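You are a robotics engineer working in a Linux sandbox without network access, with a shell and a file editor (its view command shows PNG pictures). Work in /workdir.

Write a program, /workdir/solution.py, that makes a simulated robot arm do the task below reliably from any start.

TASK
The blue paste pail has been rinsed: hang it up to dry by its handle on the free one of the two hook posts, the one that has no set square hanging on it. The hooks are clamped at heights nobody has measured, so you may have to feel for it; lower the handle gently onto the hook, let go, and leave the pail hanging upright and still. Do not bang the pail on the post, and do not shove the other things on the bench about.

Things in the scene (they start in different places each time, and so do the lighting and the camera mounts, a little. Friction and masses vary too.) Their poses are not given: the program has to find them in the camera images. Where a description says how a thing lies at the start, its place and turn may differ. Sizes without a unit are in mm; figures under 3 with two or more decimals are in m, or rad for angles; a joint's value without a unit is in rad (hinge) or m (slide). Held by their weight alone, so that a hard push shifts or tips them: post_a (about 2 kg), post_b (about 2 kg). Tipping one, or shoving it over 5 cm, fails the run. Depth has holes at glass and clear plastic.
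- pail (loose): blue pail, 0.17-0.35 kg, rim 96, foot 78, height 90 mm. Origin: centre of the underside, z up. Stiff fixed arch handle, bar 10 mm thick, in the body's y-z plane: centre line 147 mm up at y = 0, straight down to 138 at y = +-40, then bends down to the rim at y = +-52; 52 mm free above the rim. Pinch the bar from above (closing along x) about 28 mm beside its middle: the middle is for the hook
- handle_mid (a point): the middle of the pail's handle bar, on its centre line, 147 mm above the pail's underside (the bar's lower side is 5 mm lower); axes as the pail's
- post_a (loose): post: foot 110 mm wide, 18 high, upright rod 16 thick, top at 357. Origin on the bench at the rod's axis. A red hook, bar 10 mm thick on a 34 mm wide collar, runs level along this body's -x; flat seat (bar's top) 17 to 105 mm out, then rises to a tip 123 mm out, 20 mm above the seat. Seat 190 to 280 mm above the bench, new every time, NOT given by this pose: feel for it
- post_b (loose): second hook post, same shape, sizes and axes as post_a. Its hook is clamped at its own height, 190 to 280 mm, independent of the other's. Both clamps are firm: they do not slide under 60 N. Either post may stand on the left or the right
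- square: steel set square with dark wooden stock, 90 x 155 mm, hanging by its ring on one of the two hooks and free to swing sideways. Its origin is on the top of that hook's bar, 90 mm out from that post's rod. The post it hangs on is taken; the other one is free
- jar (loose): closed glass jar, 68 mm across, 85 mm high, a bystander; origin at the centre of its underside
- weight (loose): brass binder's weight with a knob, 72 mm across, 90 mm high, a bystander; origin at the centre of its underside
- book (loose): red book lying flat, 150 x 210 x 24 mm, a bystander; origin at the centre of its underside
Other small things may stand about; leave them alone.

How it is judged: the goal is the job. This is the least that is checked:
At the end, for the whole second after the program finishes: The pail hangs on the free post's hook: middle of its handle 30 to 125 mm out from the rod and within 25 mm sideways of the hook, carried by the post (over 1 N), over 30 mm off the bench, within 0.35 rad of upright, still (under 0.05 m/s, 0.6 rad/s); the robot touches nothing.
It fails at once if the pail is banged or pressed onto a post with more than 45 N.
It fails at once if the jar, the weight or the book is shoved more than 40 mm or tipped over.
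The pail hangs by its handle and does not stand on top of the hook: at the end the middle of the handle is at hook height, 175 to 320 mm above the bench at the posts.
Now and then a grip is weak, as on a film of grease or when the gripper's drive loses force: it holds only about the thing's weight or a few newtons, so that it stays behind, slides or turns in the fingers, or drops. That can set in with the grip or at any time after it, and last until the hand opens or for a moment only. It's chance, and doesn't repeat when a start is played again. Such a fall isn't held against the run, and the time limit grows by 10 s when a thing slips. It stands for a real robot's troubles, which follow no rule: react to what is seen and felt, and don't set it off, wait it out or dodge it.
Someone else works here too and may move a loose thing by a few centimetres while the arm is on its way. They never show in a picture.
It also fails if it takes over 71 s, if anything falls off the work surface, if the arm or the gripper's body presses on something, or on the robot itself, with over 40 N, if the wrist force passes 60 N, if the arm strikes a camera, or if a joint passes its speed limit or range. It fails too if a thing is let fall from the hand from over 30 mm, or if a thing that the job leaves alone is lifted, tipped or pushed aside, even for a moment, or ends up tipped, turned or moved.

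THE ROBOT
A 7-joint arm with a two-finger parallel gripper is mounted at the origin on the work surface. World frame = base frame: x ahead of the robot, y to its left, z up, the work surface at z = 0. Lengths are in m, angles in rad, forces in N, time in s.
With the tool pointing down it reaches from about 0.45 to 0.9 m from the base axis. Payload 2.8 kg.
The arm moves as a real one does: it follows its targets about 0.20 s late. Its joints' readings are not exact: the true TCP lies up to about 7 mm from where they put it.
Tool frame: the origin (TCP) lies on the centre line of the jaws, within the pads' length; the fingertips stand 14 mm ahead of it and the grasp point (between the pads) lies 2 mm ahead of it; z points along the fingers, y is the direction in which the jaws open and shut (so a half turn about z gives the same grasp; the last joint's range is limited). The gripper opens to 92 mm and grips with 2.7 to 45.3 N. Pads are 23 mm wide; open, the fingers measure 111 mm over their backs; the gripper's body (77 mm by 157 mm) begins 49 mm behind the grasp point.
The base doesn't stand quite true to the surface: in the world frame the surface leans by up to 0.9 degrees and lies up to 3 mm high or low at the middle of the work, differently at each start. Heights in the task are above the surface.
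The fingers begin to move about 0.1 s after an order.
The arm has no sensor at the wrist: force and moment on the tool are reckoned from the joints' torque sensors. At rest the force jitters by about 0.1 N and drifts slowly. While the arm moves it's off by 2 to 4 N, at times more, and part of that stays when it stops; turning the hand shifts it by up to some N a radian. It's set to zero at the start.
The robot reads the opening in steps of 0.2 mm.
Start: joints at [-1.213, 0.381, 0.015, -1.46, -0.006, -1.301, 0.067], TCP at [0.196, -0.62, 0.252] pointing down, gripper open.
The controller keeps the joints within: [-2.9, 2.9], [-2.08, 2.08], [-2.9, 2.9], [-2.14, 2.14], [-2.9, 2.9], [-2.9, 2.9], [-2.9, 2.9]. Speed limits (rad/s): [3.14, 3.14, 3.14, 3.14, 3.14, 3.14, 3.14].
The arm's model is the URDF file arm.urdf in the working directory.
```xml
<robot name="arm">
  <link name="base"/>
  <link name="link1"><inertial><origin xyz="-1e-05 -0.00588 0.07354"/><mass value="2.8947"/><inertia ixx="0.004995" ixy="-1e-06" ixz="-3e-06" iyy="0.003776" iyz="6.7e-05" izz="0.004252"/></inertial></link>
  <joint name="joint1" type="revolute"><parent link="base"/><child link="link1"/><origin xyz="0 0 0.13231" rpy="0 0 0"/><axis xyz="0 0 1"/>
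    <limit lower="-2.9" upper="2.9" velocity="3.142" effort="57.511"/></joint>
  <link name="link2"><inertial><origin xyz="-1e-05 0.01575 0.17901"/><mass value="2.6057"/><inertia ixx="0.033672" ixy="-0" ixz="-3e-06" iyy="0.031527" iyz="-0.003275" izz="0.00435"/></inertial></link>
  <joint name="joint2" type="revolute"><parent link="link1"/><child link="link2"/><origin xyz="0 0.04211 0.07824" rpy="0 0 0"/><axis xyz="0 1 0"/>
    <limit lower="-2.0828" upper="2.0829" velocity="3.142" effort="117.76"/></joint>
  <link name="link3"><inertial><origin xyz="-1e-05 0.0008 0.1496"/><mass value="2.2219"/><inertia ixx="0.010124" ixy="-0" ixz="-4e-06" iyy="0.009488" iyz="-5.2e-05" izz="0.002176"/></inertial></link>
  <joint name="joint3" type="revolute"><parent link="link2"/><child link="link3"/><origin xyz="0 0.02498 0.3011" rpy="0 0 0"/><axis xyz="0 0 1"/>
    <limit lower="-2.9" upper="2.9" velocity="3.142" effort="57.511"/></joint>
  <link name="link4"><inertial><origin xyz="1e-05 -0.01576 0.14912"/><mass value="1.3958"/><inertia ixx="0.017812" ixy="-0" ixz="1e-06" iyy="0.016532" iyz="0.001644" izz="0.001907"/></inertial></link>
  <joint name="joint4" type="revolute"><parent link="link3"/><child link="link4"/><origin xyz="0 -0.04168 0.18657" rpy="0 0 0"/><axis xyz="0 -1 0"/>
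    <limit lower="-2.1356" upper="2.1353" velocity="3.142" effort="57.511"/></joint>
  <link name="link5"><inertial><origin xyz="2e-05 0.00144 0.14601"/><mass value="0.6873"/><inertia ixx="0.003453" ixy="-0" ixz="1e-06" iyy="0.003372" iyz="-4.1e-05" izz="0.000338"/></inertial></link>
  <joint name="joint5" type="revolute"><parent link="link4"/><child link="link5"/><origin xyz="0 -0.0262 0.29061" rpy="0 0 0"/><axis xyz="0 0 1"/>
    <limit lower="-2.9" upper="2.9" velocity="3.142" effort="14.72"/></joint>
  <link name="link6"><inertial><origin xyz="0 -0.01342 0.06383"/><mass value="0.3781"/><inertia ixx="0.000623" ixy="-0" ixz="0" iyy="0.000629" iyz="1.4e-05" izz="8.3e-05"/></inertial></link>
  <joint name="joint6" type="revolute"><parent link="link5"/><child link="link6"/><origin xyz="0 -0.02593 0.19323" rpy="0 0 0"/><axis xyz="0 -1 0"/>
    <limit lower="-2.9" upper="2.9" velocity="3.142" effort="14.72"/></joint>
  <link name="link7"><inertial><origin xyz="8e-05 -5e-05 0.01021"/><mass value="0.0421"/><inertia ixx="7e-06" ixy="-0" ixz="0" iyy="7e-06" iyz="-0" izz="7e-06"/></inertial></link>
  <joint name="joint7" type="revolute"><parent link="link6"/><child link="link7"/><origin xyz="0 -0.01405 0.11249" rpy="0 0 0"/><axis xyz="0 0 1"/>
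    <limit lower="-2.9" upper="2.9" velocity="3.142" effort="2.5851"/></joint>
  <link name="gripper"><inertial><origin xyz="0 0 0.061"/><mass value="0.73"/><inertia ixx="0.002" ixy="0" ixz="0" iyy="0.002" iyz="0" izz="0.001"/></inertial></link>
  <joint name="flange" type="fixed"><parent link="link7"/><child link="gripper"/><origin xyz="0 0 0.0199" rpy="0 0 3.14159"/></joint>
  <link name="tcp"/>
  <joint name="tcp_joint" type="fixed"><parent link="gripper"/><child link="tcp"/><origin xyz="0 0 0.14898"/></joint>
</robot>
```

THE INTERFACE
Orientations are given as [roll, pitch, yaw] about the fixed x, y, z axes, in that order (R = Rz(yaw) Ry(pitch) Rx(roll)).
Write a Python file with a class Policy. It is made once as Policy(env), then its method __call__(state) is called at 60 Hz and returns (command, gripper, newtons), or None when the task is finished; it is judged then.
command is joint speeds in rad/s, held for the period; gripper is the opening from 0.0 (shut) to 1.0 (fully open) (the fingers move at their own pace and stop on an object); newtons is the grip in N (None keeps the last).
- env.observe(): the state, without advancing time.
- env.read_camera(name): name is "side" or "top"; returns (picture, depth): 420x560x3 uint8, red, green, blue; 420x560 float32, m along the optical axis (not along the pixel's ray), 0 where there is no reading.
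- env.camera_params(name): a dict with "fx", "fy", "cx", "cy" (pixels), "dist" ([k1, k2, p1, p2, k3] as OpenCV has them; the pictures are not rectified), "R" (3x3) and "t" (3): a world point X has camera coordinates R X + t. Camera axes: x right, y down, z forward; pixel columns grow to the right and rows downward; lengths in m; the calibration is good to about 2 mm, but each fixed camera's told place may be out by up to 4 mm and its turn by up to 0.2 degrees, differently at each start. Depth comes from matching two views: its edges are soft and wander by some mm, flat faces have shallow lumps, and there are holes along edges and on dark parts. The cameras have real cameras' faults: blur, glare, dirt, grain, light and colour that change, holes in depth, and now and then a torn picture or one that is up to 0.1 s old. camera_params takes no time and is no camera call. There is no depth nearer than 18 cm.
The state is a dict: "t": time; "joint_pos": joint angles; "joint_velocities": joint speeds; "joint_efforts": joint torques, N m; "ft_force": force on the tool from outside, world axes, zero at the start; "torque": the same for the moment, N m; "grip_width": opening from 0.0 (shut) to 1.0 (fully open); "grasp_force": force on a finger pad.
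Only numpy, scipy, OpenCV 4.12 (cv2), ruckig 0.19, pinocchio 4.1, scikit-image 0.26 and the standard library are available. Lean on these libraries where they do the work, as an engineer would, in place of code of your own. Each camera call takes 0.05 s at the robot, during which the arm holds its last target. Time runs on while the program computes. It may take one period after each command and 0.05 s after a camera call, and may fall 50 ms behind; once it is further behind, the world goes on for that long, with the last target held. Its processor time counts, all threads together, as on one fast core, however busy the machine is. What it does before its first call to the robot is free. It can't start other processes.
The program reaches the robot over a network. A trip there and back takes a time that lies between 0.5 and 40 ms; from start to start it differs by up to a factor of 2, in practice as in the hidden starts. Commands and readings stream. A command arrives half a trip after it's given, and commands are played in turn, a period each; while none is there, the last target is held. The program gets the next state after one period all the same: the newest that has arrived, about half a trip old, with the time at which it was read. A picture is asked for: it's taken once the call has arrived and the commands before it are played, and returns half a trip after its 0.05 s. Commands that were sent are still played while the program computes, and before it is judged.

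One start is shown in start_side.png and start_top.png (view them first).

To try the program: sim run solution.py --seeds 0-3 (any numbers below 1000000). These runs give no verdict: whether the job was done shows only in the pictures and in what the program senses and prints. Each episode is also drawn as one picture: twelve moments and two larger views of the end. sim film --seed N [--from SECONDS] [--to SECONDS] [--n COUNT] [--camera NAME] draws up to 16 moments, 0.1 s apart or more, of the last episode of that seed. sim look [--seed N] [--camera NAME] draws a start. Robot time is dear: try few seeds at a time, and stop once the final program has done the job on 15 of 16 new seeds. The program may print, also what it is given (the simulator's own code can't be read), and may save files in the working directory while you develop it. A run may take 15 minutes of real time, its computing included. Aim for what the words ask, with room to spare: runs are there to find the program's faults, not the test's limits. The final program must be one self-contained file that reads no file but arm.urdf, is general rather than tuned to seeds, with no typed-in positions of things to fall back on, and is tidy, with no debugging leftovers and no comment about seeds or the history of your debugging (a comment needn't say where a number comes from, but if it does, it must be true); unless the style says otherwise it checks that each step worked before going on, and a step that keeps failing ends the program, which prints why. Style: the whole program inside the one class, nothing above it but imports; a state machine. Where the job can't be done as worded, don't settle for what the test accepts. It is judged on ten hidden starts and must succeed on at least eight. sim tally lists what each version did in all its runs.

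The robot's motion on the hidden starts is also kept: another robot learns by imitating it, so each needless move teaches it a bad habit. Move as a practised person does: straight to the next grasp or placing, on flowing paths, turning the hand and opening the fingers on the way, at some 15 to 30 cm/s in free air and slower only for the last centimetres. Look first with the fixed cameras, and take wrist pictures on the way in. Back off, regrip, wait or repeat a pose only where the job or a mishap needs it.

View /workdir/start_side.png

View /workdir/start_top.png

```bash
cd /workdir; ls -la; sim --help; sim run --help; sim film --help; sim look --help; nproc; python -V; cat arm.urdf | head -5
```

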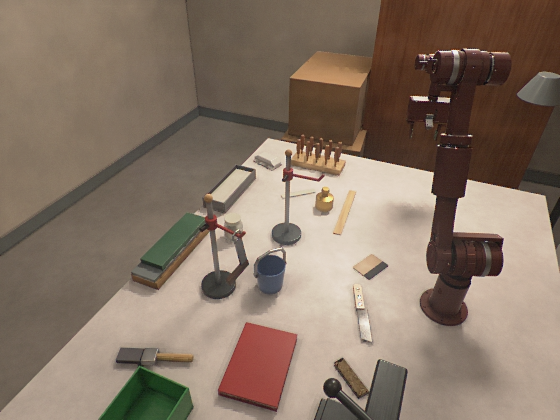

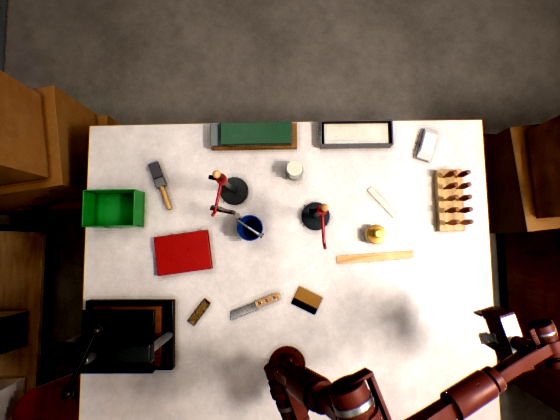

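```text
total 604
drwxr-xr-x  3 agent agent   4096 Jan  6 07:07 .
drwxr-xr-x 23 root  root    4096 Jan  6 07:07 ..
-rw-r--r--  1 agent agent   3458 Jan  1  1970 arm.urdf
drwxr-xr-x  2 agent agent   4096 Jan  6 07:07 pics
-rw-r--r--  1 agent agent 320635 Jan  1  1970 start_side.png
-rw-r--r--  1 agent agent 276388 Jan  1  1970 start_top.png
usage: sim [-h] {run,look,film,tally} ...

positional arguments:
  {run,look,film,tally}

options:
  -h, --help            show this help message and exit
usage: sim run [-h] [--seeds SEEDS] [--film] program

positional arguments:
  program

options:
  -h, --help     show this help message and exit
  --seeds SEEDS
  --film
usage: sim film [-h] [--seed SEED] [--from START] [--to STOP] [--n N]
                [--camera CAMERA]

options:
  -h, --help       show this help message and exit
  --seed SEED
  --from START
  --to STOP
  --n N
  --camera CAMERA
usage: sim look [-h] [--seed SEED] [--camera CAMERA]

options:
  -h, --help       show this help message and exit
  --seed SEED
  --camera CAMERA
4
Python 3.13.15
<robot name="arm">
  <link name="base"/>
  <link name="link1"><inertial><origin xyz="-1e-05 -0.00588 0.07354"/><mass value="2.8947"/><inertia ixx="0.004995" ixy="-1e-06" ixz="-3e-06" iyy="0.003776" iyz="6.7e-05" izz="0.004252"/></inertial></link>
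  <joint name="joint1" type="revolute"><parent link="base"/><child link="link1"/><origin xyz="0 0 0.13231" rpy="0 0 0"/><axis xyz="0 0 1"/>
    <limit lower="-2.9" upper="2.9" velocity="3.142" effort="57.511"/></joint>
```

```bash
cd /workdir; mkdir -p data; cat > cap.py <<'E'
import numpy as np, pickle, time, os, glob
class Policy:
    def __init__(s, env):
        s.env=env
    def __call__(s, st):
        d={'state':st}
        for c in ('side','top'):
            d[c]=[s.env.read_camera(c) for _ in range(3)]
            d[c+'_p']=s.env.camera_params(c)
        n=len(glob.glob('data/cap*.pkl'))
        pickle.dump(d,open('data/cap_%d_%d.pkl'%(time.time()*1000,os.getpid()),'wb'))
        print(st, d['side_p'], d['top_p'], s.env.observe()['t'])
        return None
E
time sim run cap.py --seeds 0-7; ls data pics; sim tally
```

```text
seed 0: ran (1.62 s)
  peaks (forces smoothed over 0.04 s; joint_speed as a share of its limit): {'wrist_N': 0.2, 'joint_speed': 0.0}
  printed:
    {'t': 0.0, 'joint_pos': array([-1.2107809 ,  0.38369759,  0.01768704, -1.46255644, -0.00311053,
           -1.29829435,  0.0680376 ]), 'joint_velocities': array([ 0.00057562, -0.0015573 , -0.00023224,  0.00117743,  0.00026146,
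            0.00069172,  0.00025398]), 'joint_efforts': array([-2.09949412e-01, -2.07238896e+01, -1.07495023e+00,  9.77439669e+00,
           -5.38111784e-01, -5.34943148e-03,  6.63070213e-02]), 'ft_force': array([0., 0., 0.]), 'torque': array([-0.00241758, -0.00156378, -0.00363643]), 'grasp_force': 0.0, 'grip_width': 1.0005459707359687} {'fx': 398.3, 'fy': 398.3, 'cx': 279.5, 'cy': 209.5, 'dist': array([-0.,  0.,  0.,  0.,  0.]), 'R': array([[-0.89862198, -0.43858681,  0.01096121],
           [-0.2797584 ,  0.55359435, -0.78439055],
           [ 0.33795529, -0.70793708, -0.62017039]]), 't': array([0.51026092, 0.30956139, 1.18340859])} {'fx': 342.97375, 'fy': 342.57124999999996, 'cx': 283.70875, 'cy': 212.5975, 'dist': array([-5.293e-02,  5.821e-02,  7.000e-05,  2.400e-04, -1.911e-02]), 'R': array([[-0.00591612, -0.99996304, -0.00623884],
           [-0.99316549,  0.00660292, -0.11652773],
           [ 0.11656461,  0.00550681, -0.99316784]]), 't': array([-0.01447215,  0.59392544,  1.26552071])} 0.3167
seed 1: ran (1.62 s)
  peaks (forces smoothed over 0.04 s; joint_speed as a share of its limit): {'wrist_N': 0.01, 'joint_speed': 0.0}
  printed:
    {'t': 0.0, 'joint_pos': array([-1.21445161,  0.38090874,  0.01759822, -1.4599853 , -0.00584088,
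           -1.29829137,  0.06753727]), 'joint_velocities': array([-0.00057105, -0.00026445,  0.00055017,  0.00083795,  0.00041882,
            0.00089624,  0.000165  ]), 'joint_efforts': array([ 1.97903434e-01, -2.48019757e+01, -8.39757626e-01,  1.21250253e+01,
           -7.56752916e-01,  2.08936604e-02,  5.76066743e-02]), 'ft_force': array([0., 0., 0.]), 'torque': array([ 0.00358846, -0.00821024,  0.00242908]), 'grasp_force': 0.0, 'grip_width': 1.0005459707359687} {'fx': 398.3, 'fy': 398.3, 'cx': 279.5, 'cy': 209.5, 'dist': array([-0.,  0.,  0.,  0.,  0.]), 'R': array([[-0.91084062, -0.41271378, -0.0060585 ],
           [-0.25315106,  0.57016586, -0.78155322],
           [ 0.32601213, -0.7103367 , -0.62380915]]), 't': array([0.52562895, 0.28413549, 1.20884533])} {'fx': 342.97375, 'fy': 342.57124999999996, 'cx': 283.70875, 'cy': 212.5975, 'dist': array([-5.293e-02,  5.821e-02,  7.000e-05,  2.400e-04, -1.911e-02]), 'R': array([[-2.01303013e-02, -9.99796953e-01, -9.07632226e-04],
           [-9.93347605e-01,  2.01033814e-02, -1.13386017e-01],
           [ 1.13381241e-01, -1.38090039e-03, -9.93550596e-01]]), 't': array([0.00678809, 0.59353978, 1.28859924])} 0.3167
seed 2: ran (1.62 s)
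  peaks (forces smoothed over 0.04 s; joint_speed as a share of its limit): {'wrist_N': 0.32, 'joint_speed': 0.0}
  printed:
    {'t': 0.0, 'joint_pos': array([-1.2107013 ,  0.38369424,  0.01775973, -1.46256245, -0.00306801,
           -1.29828958,  0.06810454]), 'joint_velocities': array([ 0.00201356, -0.00078813,  0.00252209,  0.00182712,  0.00615786,
            0.0009905 ,  0.00278526]), 'joint_efforts': array([-3.03956438e-01, -2.07017526e+01, -1.07398405e+00,  9.78126730e+00,
           -5.17176410e-01,  4.12569224e-04, -2.47329083e-03]), 'ft_force': array([0., 0., 0.]), 'torque': array([ 0.00090374,  0.00471488, -0.0025679 ]), 'grasp_force': 0.0, 'grip_width': 1.0005459707359687} {'fx': 398.3, 'fy': 398.3, 'cx': 279.5, 'cy': 209.5, 'dist': array([-0.,  0.,  0.,  0.,  0.]), 'R': array([[-0.89934367, -0.4372309 , -0.00317734],
           [-0.27179952,  0.56472923, -0.77923419],
           [ 0.3424996 , -0.69993574, -0.62672481]]), 't': array([0.52262642, 0.30876677, 1.21577663])} {'fx': 342.97375, 'fy': 342.57124999999996, 'cx': 283.70875, 'cy': 212.5975, 'dist': array([-5.293e-02,  5.821e-02,  7.000e-05,  2.400e-04, -1.911e-02]), 'R': array([[ 0.01480091, -0.99975607,  0.01639302],
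           [-0.99227974, -0.01670525, -0.1228896 ],
           [ 0.12313347, -0.01444758, -0.99228495]]), 't': array([-0.02910954,  0.59534474,  1.28456778])} 0.3167
seed 3: ran (1.62 s)
  peaks (forces smoothed over 0.04 s; joint_speed as a share of its limit): {'wrist_N': 0.53, 'joint_speed': 0.0}
  printed:
    {'t': 0.0, 'joint_pos': array([-1.21051845,  0.38371767,  0.01773986, -1.462556  , -0.00308767,
           -1.29827637,  0.06902507]), 'joint_velocities': array([ 0.0015129 , -0.00069782,  0.00144835,  0.00145103, -0.00128386,
            0.00079223, -0.00170469]), 'joint_efforts': array([-5.40500024e-01, -2.09101363e+01, -1.24356515e+00,  9.67547056e+00,
           -5.04632017e-01,  1.75409869e-02,  7.05189325e-02]), 'ft_force': array([0., 0., 0.]), 'torque': array([-0.00238828, -0.00332014, -0.00507707]), 'grasp_force': 0.0, 'grip_width': 1.0005459707359687} {'fx': 398.3, 'fy': 398.3, 'cx': 279.5, 'cy': 209.5, 'dist': array([-0.,  0.,  0.,  0.,  0.]), 'R': array([[-0.90342937, -0.42869421, -0.00605308],
           [-0.24969257,  0.53757374, -0.80539934],
           [ 0.34852401, -0.72611001, -0.59270167]]), 't': array([0.49812076, 0.30461787, 1.19305705])} {'fx': 342.97375, 'fy': 342.57124999999996, 'cx': 283.70875, 'cy': 212.5975, 'dist': array([-5.293e-02,  5.821e-02,  7.000e-05,  2.400e-04, -1.911e-02]), 'R': array([[ 0.02342522, -0.99964261, -0.01288066],
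           [-0.99405514, -0.0219201 , -0.10664844],
           [ 0.10632798,  0.01530235, -0.99421336]]), 't': array([-0.0020313 ,  0.57055891,  1.29280521])} 0.3167
seed 4: ran (1.62 s)
  peaks (forces smoothed over 0.04 s; joint_speed as a share of its limit): {'wrist_N': 0.18, 'joint_speed': 0.0}
  printed:
    {'t': 0.0, 'joint_pos': array([-1.21445075,  0.38370739,  0.01761864, -1.46260787, -0.00581853,
           -1.29828741,  0.06765813]), 'joint_velocities': array([ 0.00057506, -0.0016507 , -0.00012062,  0.00173552,  0.00054019,
           -0.0004836 ,  0.00011777]), 'joint_efforts': array([  0.10066716, -20.94343015,  -0.97863469,   9.8007636 ,
            -0.84345921,   0.07023576,  -0.0253654 ]), 'ft_force': array([0., 0., 0.]), 'torque': array([ 0.00943024, -0.00677319,  0.010127  ]), 'grasp_force': 0.0, 'grip_width': 1.0005459707359687} {'fx': 398.3, 'fy': 398.3, 'cx': 279.5, 'cy': 209.5, 'dist': array([-0.,  0.,  0.,  0.,  0.]), 'R': array([[-0.91561154, -0.40184954,  0.01313203],
           [-0.26350153,  0.57507655, -0.77450236],
           [ 0.30368149, -0.71260361, -0.6324347 ]]), 't': array([0.49886163, 0.30289427, 1.21063837])} {'fx': 342.97375, 'fy': 342.57124999999996, 'cx': 283.70875, 'cy': 212.5975, 'dist': array([-5.293e-02,  5.821e-02,  7.000e-05,  2.400e-04, -1.911e-02]), 'R': array([[ 0.01317475, -0.99984997, -0.01124545],
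           [-0.99272573, -0.01173319, -0.11982471],
           [ 0.11967479,  0.0127423 , -0.99273137]]), 't': array([-0.00426184,  0.5984076 ,  1.29226502])} 0.3167
seed 5: ran (1.62 s)
  peaks (forces smoothed over 0.04 s; joint_speed as a share of its limit): {'wrist_N': 0.07, 'joint_speed': 0.0}
  printed:
    {'t': 0.0, 'joint_pos': array([-1.21076174,  0.38368055,  0.01769234, -1.45999161, -0.00574624,
           -1.29884654,  0.06817022]), 'joint_velocities': array([-0.00227175, -0.00052499, -0.0014012 ,  0.00053059, -0.00137272,
           -0.00075109, -0.00039333]), 'joint_efforts': array([-2.09356581e-01, -2.07380860e+01, -1.08720795e+00,  1.19838951e+01,
           -9.17439747e-01, -6.20298289e-03,  8.42581654e-02]), 'ft_force': array([0., 0., 0.]), 'torque': array([-0.00079696,  0.00213322,  0.00341957]), 'grasp_force': 0.0, 'grip_width': 1.0005459707359687} {'fx': 398.3, 'fy': 398.3, 'cx': 279.5, 'cy': 209.5, 'dist': array([-0.,  0.,  0.,  0.,  0.]), 'R': array([[-0.90867436, -0.41663796, -0.02690209],
           [-0.23799725,  0.56985033, -0.78652902],
           [ 0.34302801, -0.70829613, -0.61696708]]), 't': array([0.51745822, 0.2984323 , 1.20214721])} {'fx': 342.97375, 'fy': 342.57124999999996, 'cx': 283.70875, 'cy': 212.5975, 'dist': array([-5.293e-02,  5.821e-02,  7.000e-05,  2.400e-04, -1.911e-02]), 'R': array([[-0.01480531, -0.99988235,  0.00401178],
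           [-0.99365103,  0.01426529, -0.11159806],
           [ 0.1115277 , -0.00563855, -0.99374533]]), 't': array([-0.00811454,  0.58270347,  1.27957482])} 0.3167
seed 6: ran (1.62 s)
  peaks (forces smoothed over 0.04 s; joint_speed as a share of its limit): {'wrist_N': 0.19, 'joint_speed': 0.0}
  printed:
    {'t': 0.0, 'joint_pos': array([-1.21444073,  0.38369568,  0.01761973, -1.46260466, -0.00311745,
           -1.29828829,  0.06746898]), 'joint_velocities': array([ 1.95445636e-04, -1.64086962e-03, -1.87463133e-04,  1.44725925e-03,
            2.33649933e-04,  9.67894853e-05,  2.55413711e-04]), 'joint_efforts': array([ 1.35146195e-01, -2.07047405e+01, -9.03036483e-01,  9.81733689e+00,
           -5.72782239e-01,  2.86252891e-02,  1.33413963e-02]), 'ft_force': array([0., 0., 0.]), 'torque': array([0.00414877, 0.00150978, 0.00192423]), 'grasp_force': 0.0, 'grip_width': 1.0005459707359687} {'fx': 398.3, 'fy': 398.3, 'cx': 279.5, 'cy': 209.5, 'dist': array([-0.,  0.,  0.,  0.,  0.]), 'R': array([[-0.90407879, -0.42638423,  0.02894889],
           [-0.28223306,  0.54481841, -0.78963118],
           [ 0.32091439, -0.72205913, -0.61289849]]), 't': array([0.49431021, 0.33206582, 1.19735516])} {'fx': 342.97375, 'fy': 342.57124999999996, 'cx': 283.70875, 'cy': 212.5975, 'dist': array([-5.293e-02,  5.821e-02,  7.000e-05,  2.400e-04, -1.911e-02]), 'R': array([[ 1.19217989e-02, -9.99928586e-01, -8.33159228e-04],
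           [-9.95919656e-01, -1.17994541e-02, -8.94696144e-02],
           [ 8.94533942e-02,  1.89639841e-03, -9.95989204e-01]]), 't': array([-0.02655287,  0.59602212,  1.29368173])} 0.3167
seed 7: ran (1.62 s)
  peaks (forces smoothed over 0.04 s; joint_speed as a share of its limit): {'wrist_N': 0.23, 'joint_speed': 0.0}
  printed:
    {'t': 0.0, 'joint_pos': array([-1.21061161,  0.38368765,  0.01770086, -1.46256192, -0.00586099,
           -1.29829846,  0.06854551]), 'joint_velocities': array([ 0.00182445, -0.00087523,  0.00268603,  0.00140132,  0.00511201,
           -0.00025805,  0.00219198]), 'joint_efforts': array([ -0.27204362, -20.74267642,  -1.25409523,   9.84713132,
            -0.8416331 ,  -0.07189306,   0.07033559]), 'ft_force': array([0., 0., 0.]), 'torque': array([-0.0050643 ,  0.00339149,  0.00918775]), 'grasp_force': 0.0, 'grip_width': 1.0005459707359687} {'fx': 398.3, 'fy': 398.3, 'cx': 279.5, 'cy': 209.5, 'dist': array([-0.,  0.,  0.,  0.,  0.]), 'R': array([[-0.90641505, -0.42103141, -0.03382758],
           [-0.24644507,  0.59219674, -0.76718176],
           [ 0.3430402 , -0.68704845, -0.64053716]]), 't': array([0.51319248, 0.26681401, 1.19765206])} {'fx': 342.97375, 'fy': 342.57124999999996, 'cx': 283.70875, 'cy': 212.5975, 'dist': array([-5.293e-02,  5.821e-02,  7.000e-05,  2.400e-04, -1.911e-02]), 'R': array([[ 0.02892118, -0.99927321, -0.02483169],
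           [-0.99053002, -0.02531485, -0.13494235],
           [ 0.13421567,  0.02849922, -0.99054225]]), 't': array([-0.0079975 ,  0.58961658,  1.26228709])} 0.3167
8 run
data:
cap_1799219301747_938.pkl
cap_1799219301801_935.pkl
cap_1799219301863_934.pkl
cap_1799219301959_937.pkl
cap_1799219309552_2274.pkl
cap_1799219309718_2268.pkl
cap_1799219310463_2277.pkl
cap_1799219310685_2270.pkl

pics:
version 1, cap.py: 8 runs, on seeds 0-7; peak wrist force 0 N, highest fall 0 mm, largest shift of a thing to be left alone 0 mm
The program as it stands hasn't run.

real	0m17.671s
user	0m0.040s
sys	0m0.004s
```

```bash
cd /workdir; ls pics; cat > view.py <<'E'
import pickle,glob,cv2,numpy as np
fs=sorted(glob.glob('data/cap*.pkl'))
for cam,(x0,x1,y0,y1) in (('top',(180,380,140,290)),('side',(160,400,130,310))):
    rows=[]
    for f in fs:
        d=pickle.load(open(f,'rb'))
        im=d[cam][0][0][y0:y1,x0:x1,::-1]
        rows.append(cv2.resize(im,(560,420),interpolation=cv2.INTER_CUBIC))
    cv2.imwrite(f'v_{cam}.png',np.vstack([np.hstack(rows[i:i+3]+[rows[0]*0]*(3-len(rows[i:i+3]))) for i in (0,3,6)]))
E
python view.py
```

View /workdir/v_top.png

View /workdir/v_side.png

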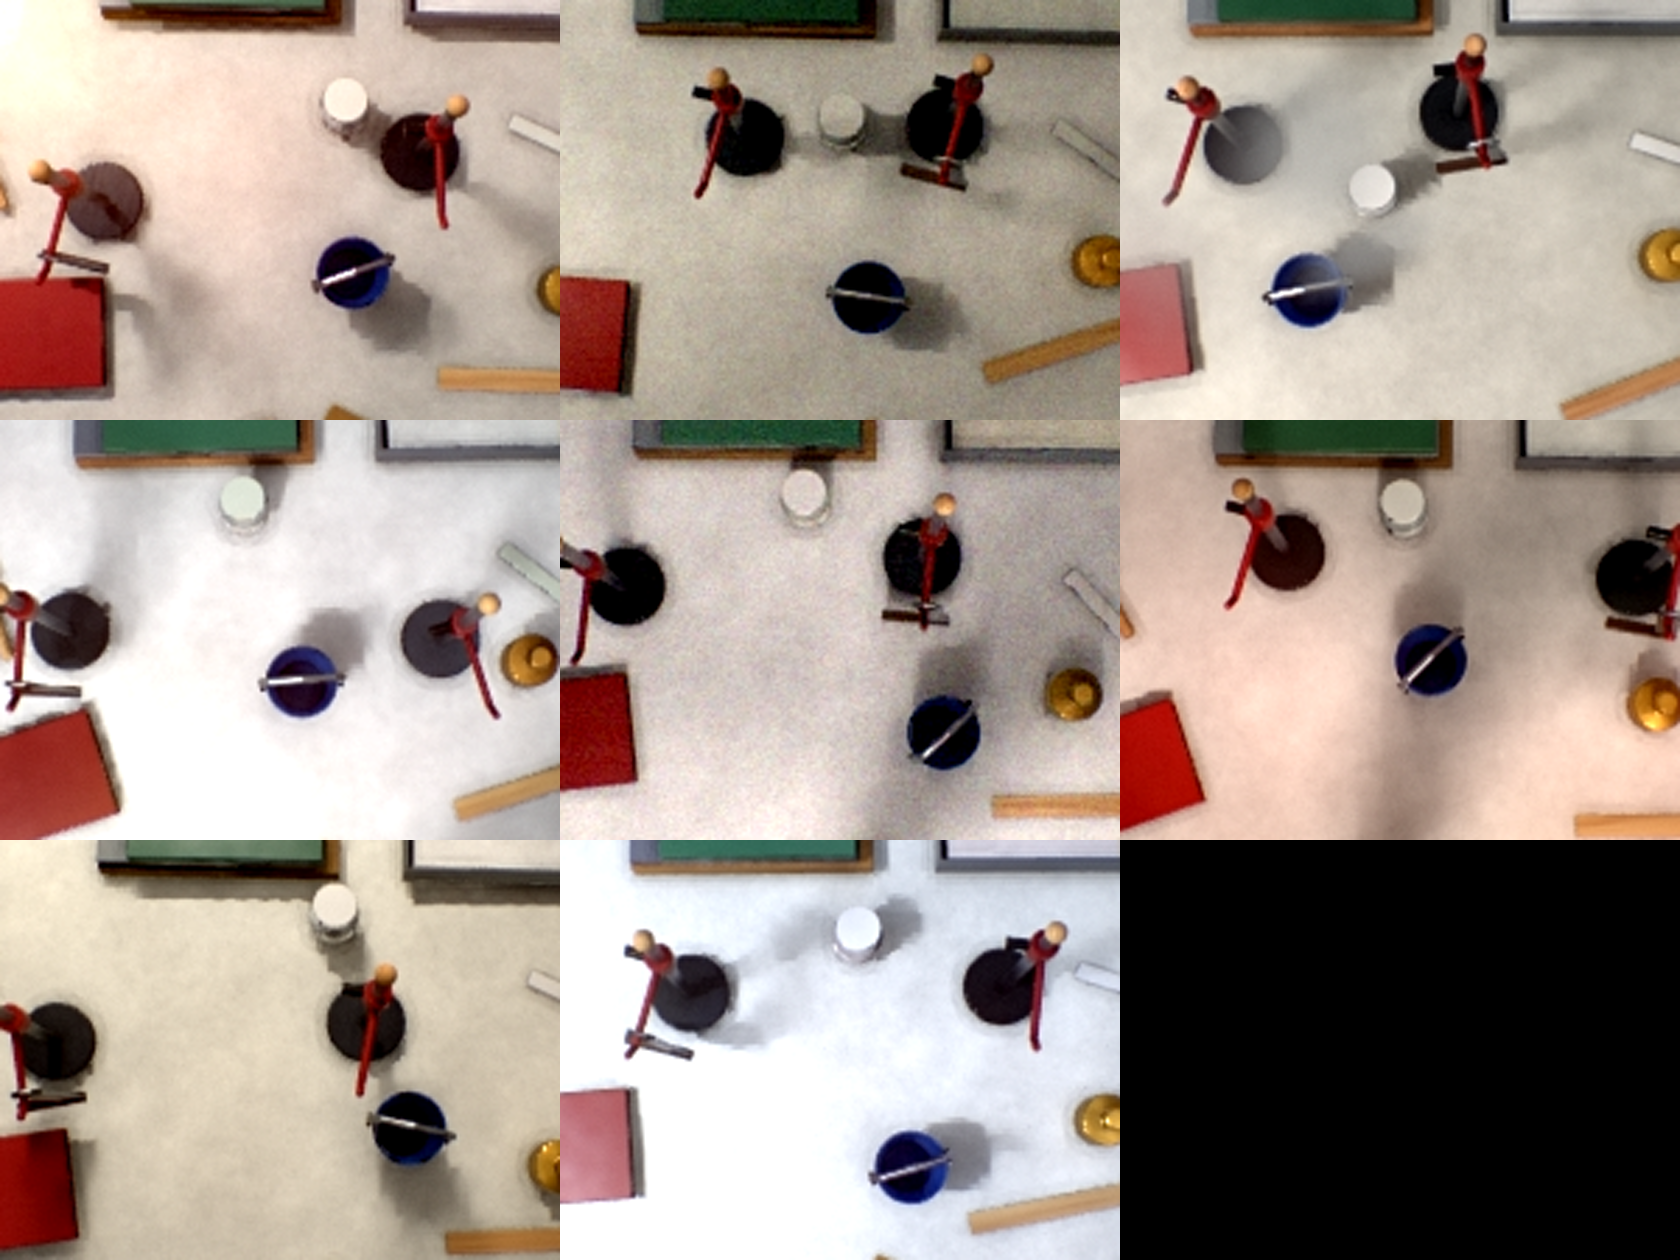

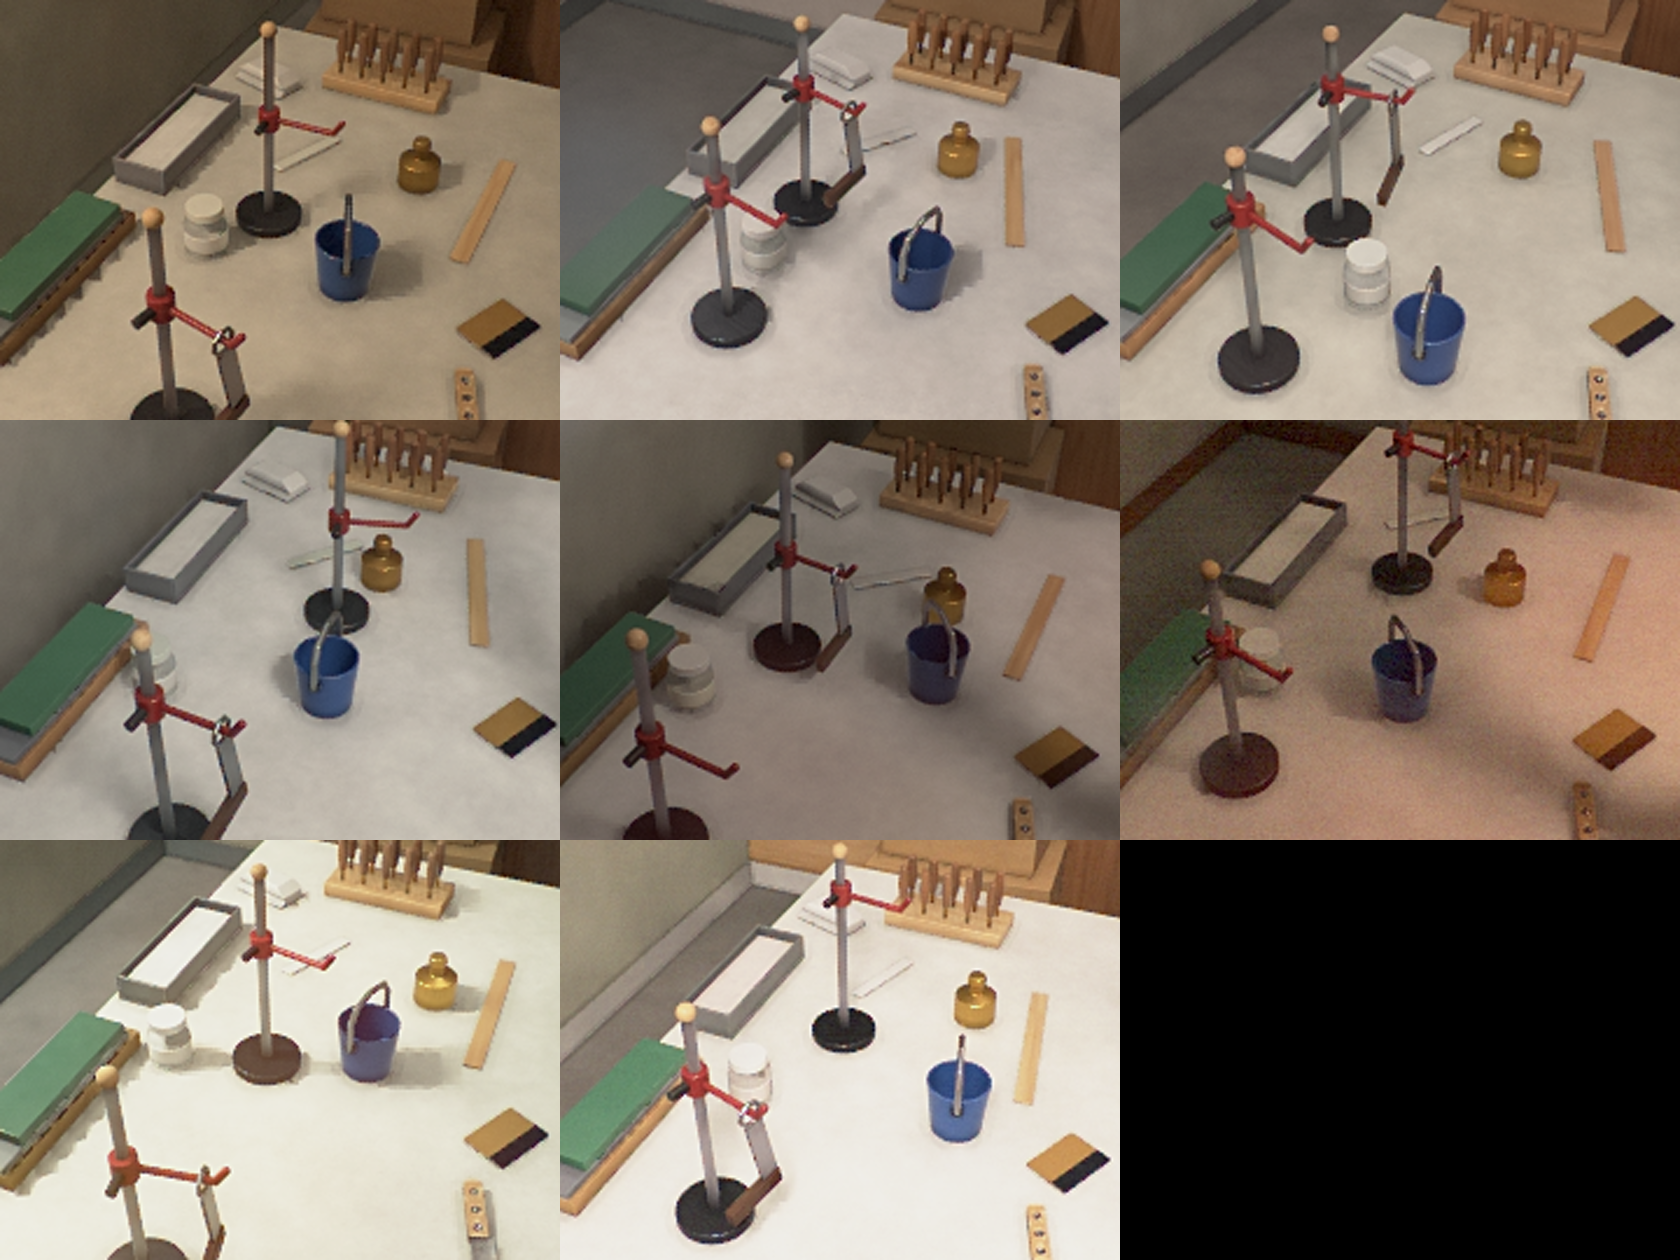

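```bash
cd /workdir; cat > common.py <<'E'
import pickle,glob,cv2,numpy as np
fs=sorted(glob.glob('data/cap*.pkl'))
def rays(p):
    K=np.array([[p['fx'],0,p['cx']],[0,p['fy'],p['cy']],[0,0,1]])
    u,v=np.meshgrid(np.arange(560.),np.arange(420.))
    n=cv2.undistortPoints(np.stack([u,v],-1).reshape(-1,1,2),K,p['dist']).reshape(420,560,2)
    return np.dstack([n,np.ones((420,560))])
def cloud(dep,p):
    return (rays(p)*dep[...,None]-p['t'])@p['R']
E
cat > view2.py <<'E'
from common import *
for cam,(x0,x1,y0,y1) in (('top',(180,380,140,290)),('side',(160,400,130,330))):
    rows=[]
    for f in fs[:6]:
        d=pickle.load(open(f,'rb'))
        dep=d[cam][0][1]; P=cloud(dep,d[cam+'_p'])
        z=np.clip((P[...,2]+.02)/.4*255,0,255).astype(np.uint8)
        im=cv2.applyColorMap(z,cv2.COLORMAP_TURBO); im[dep==0]=255
        rows.append(cv2.resize(im[y0:y1,x0:x1],(600,450),interpolation=cv2.INTER_NEAREST))
        p=d[cam+'_p'];print(cam,-p['R'].T@p['t'])
    cv2.imwrite(f'v_{cam}.png',np.vstack([np.hstack(rows[i:i+3]) for i in (0,3)]))
E
python view2.py; time sim look --seed 20; ls pics; python -c "import matplotlib"
```

View /workdir/v_top.png

View /workdir/v_side.png

```text
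top [ 0.42975323 -0.00930683  1.34614726]
top [ 4.33006076e-01 -5.98159147e-04  1.34829614e+00]
top [ 0.4422657  -0.02536224  1.32599296]
top [ 0.44362499 -0.00336601  1.34759381]
top [ 0.47818249 -0.02197157  1.34179678]
top [ 0.43945922 -0.01370641  1.35452812]
side [0.11026872 0.91607758 0.9554811 ]
side [0.13754041 0.90510431 1.00421956]
side [0.14519488 0.89020109 0.97113893]
side [0.15659515 0.91361716 0.97934031]
side [0.15636682 0.89441173 0.98175696]
side [0.1689281  0.8889852  0.99369097]
picture: /workdir/pics/look_1.png
look_1.png

real	0m3.609s
user	0m0.035s
sys	0m0.009s
Traceback (most recent call last):
  File "<string>", line 1, in <module>
    import matplotlib
ModuleNotFoundError: No module named 'matplotlib'
```

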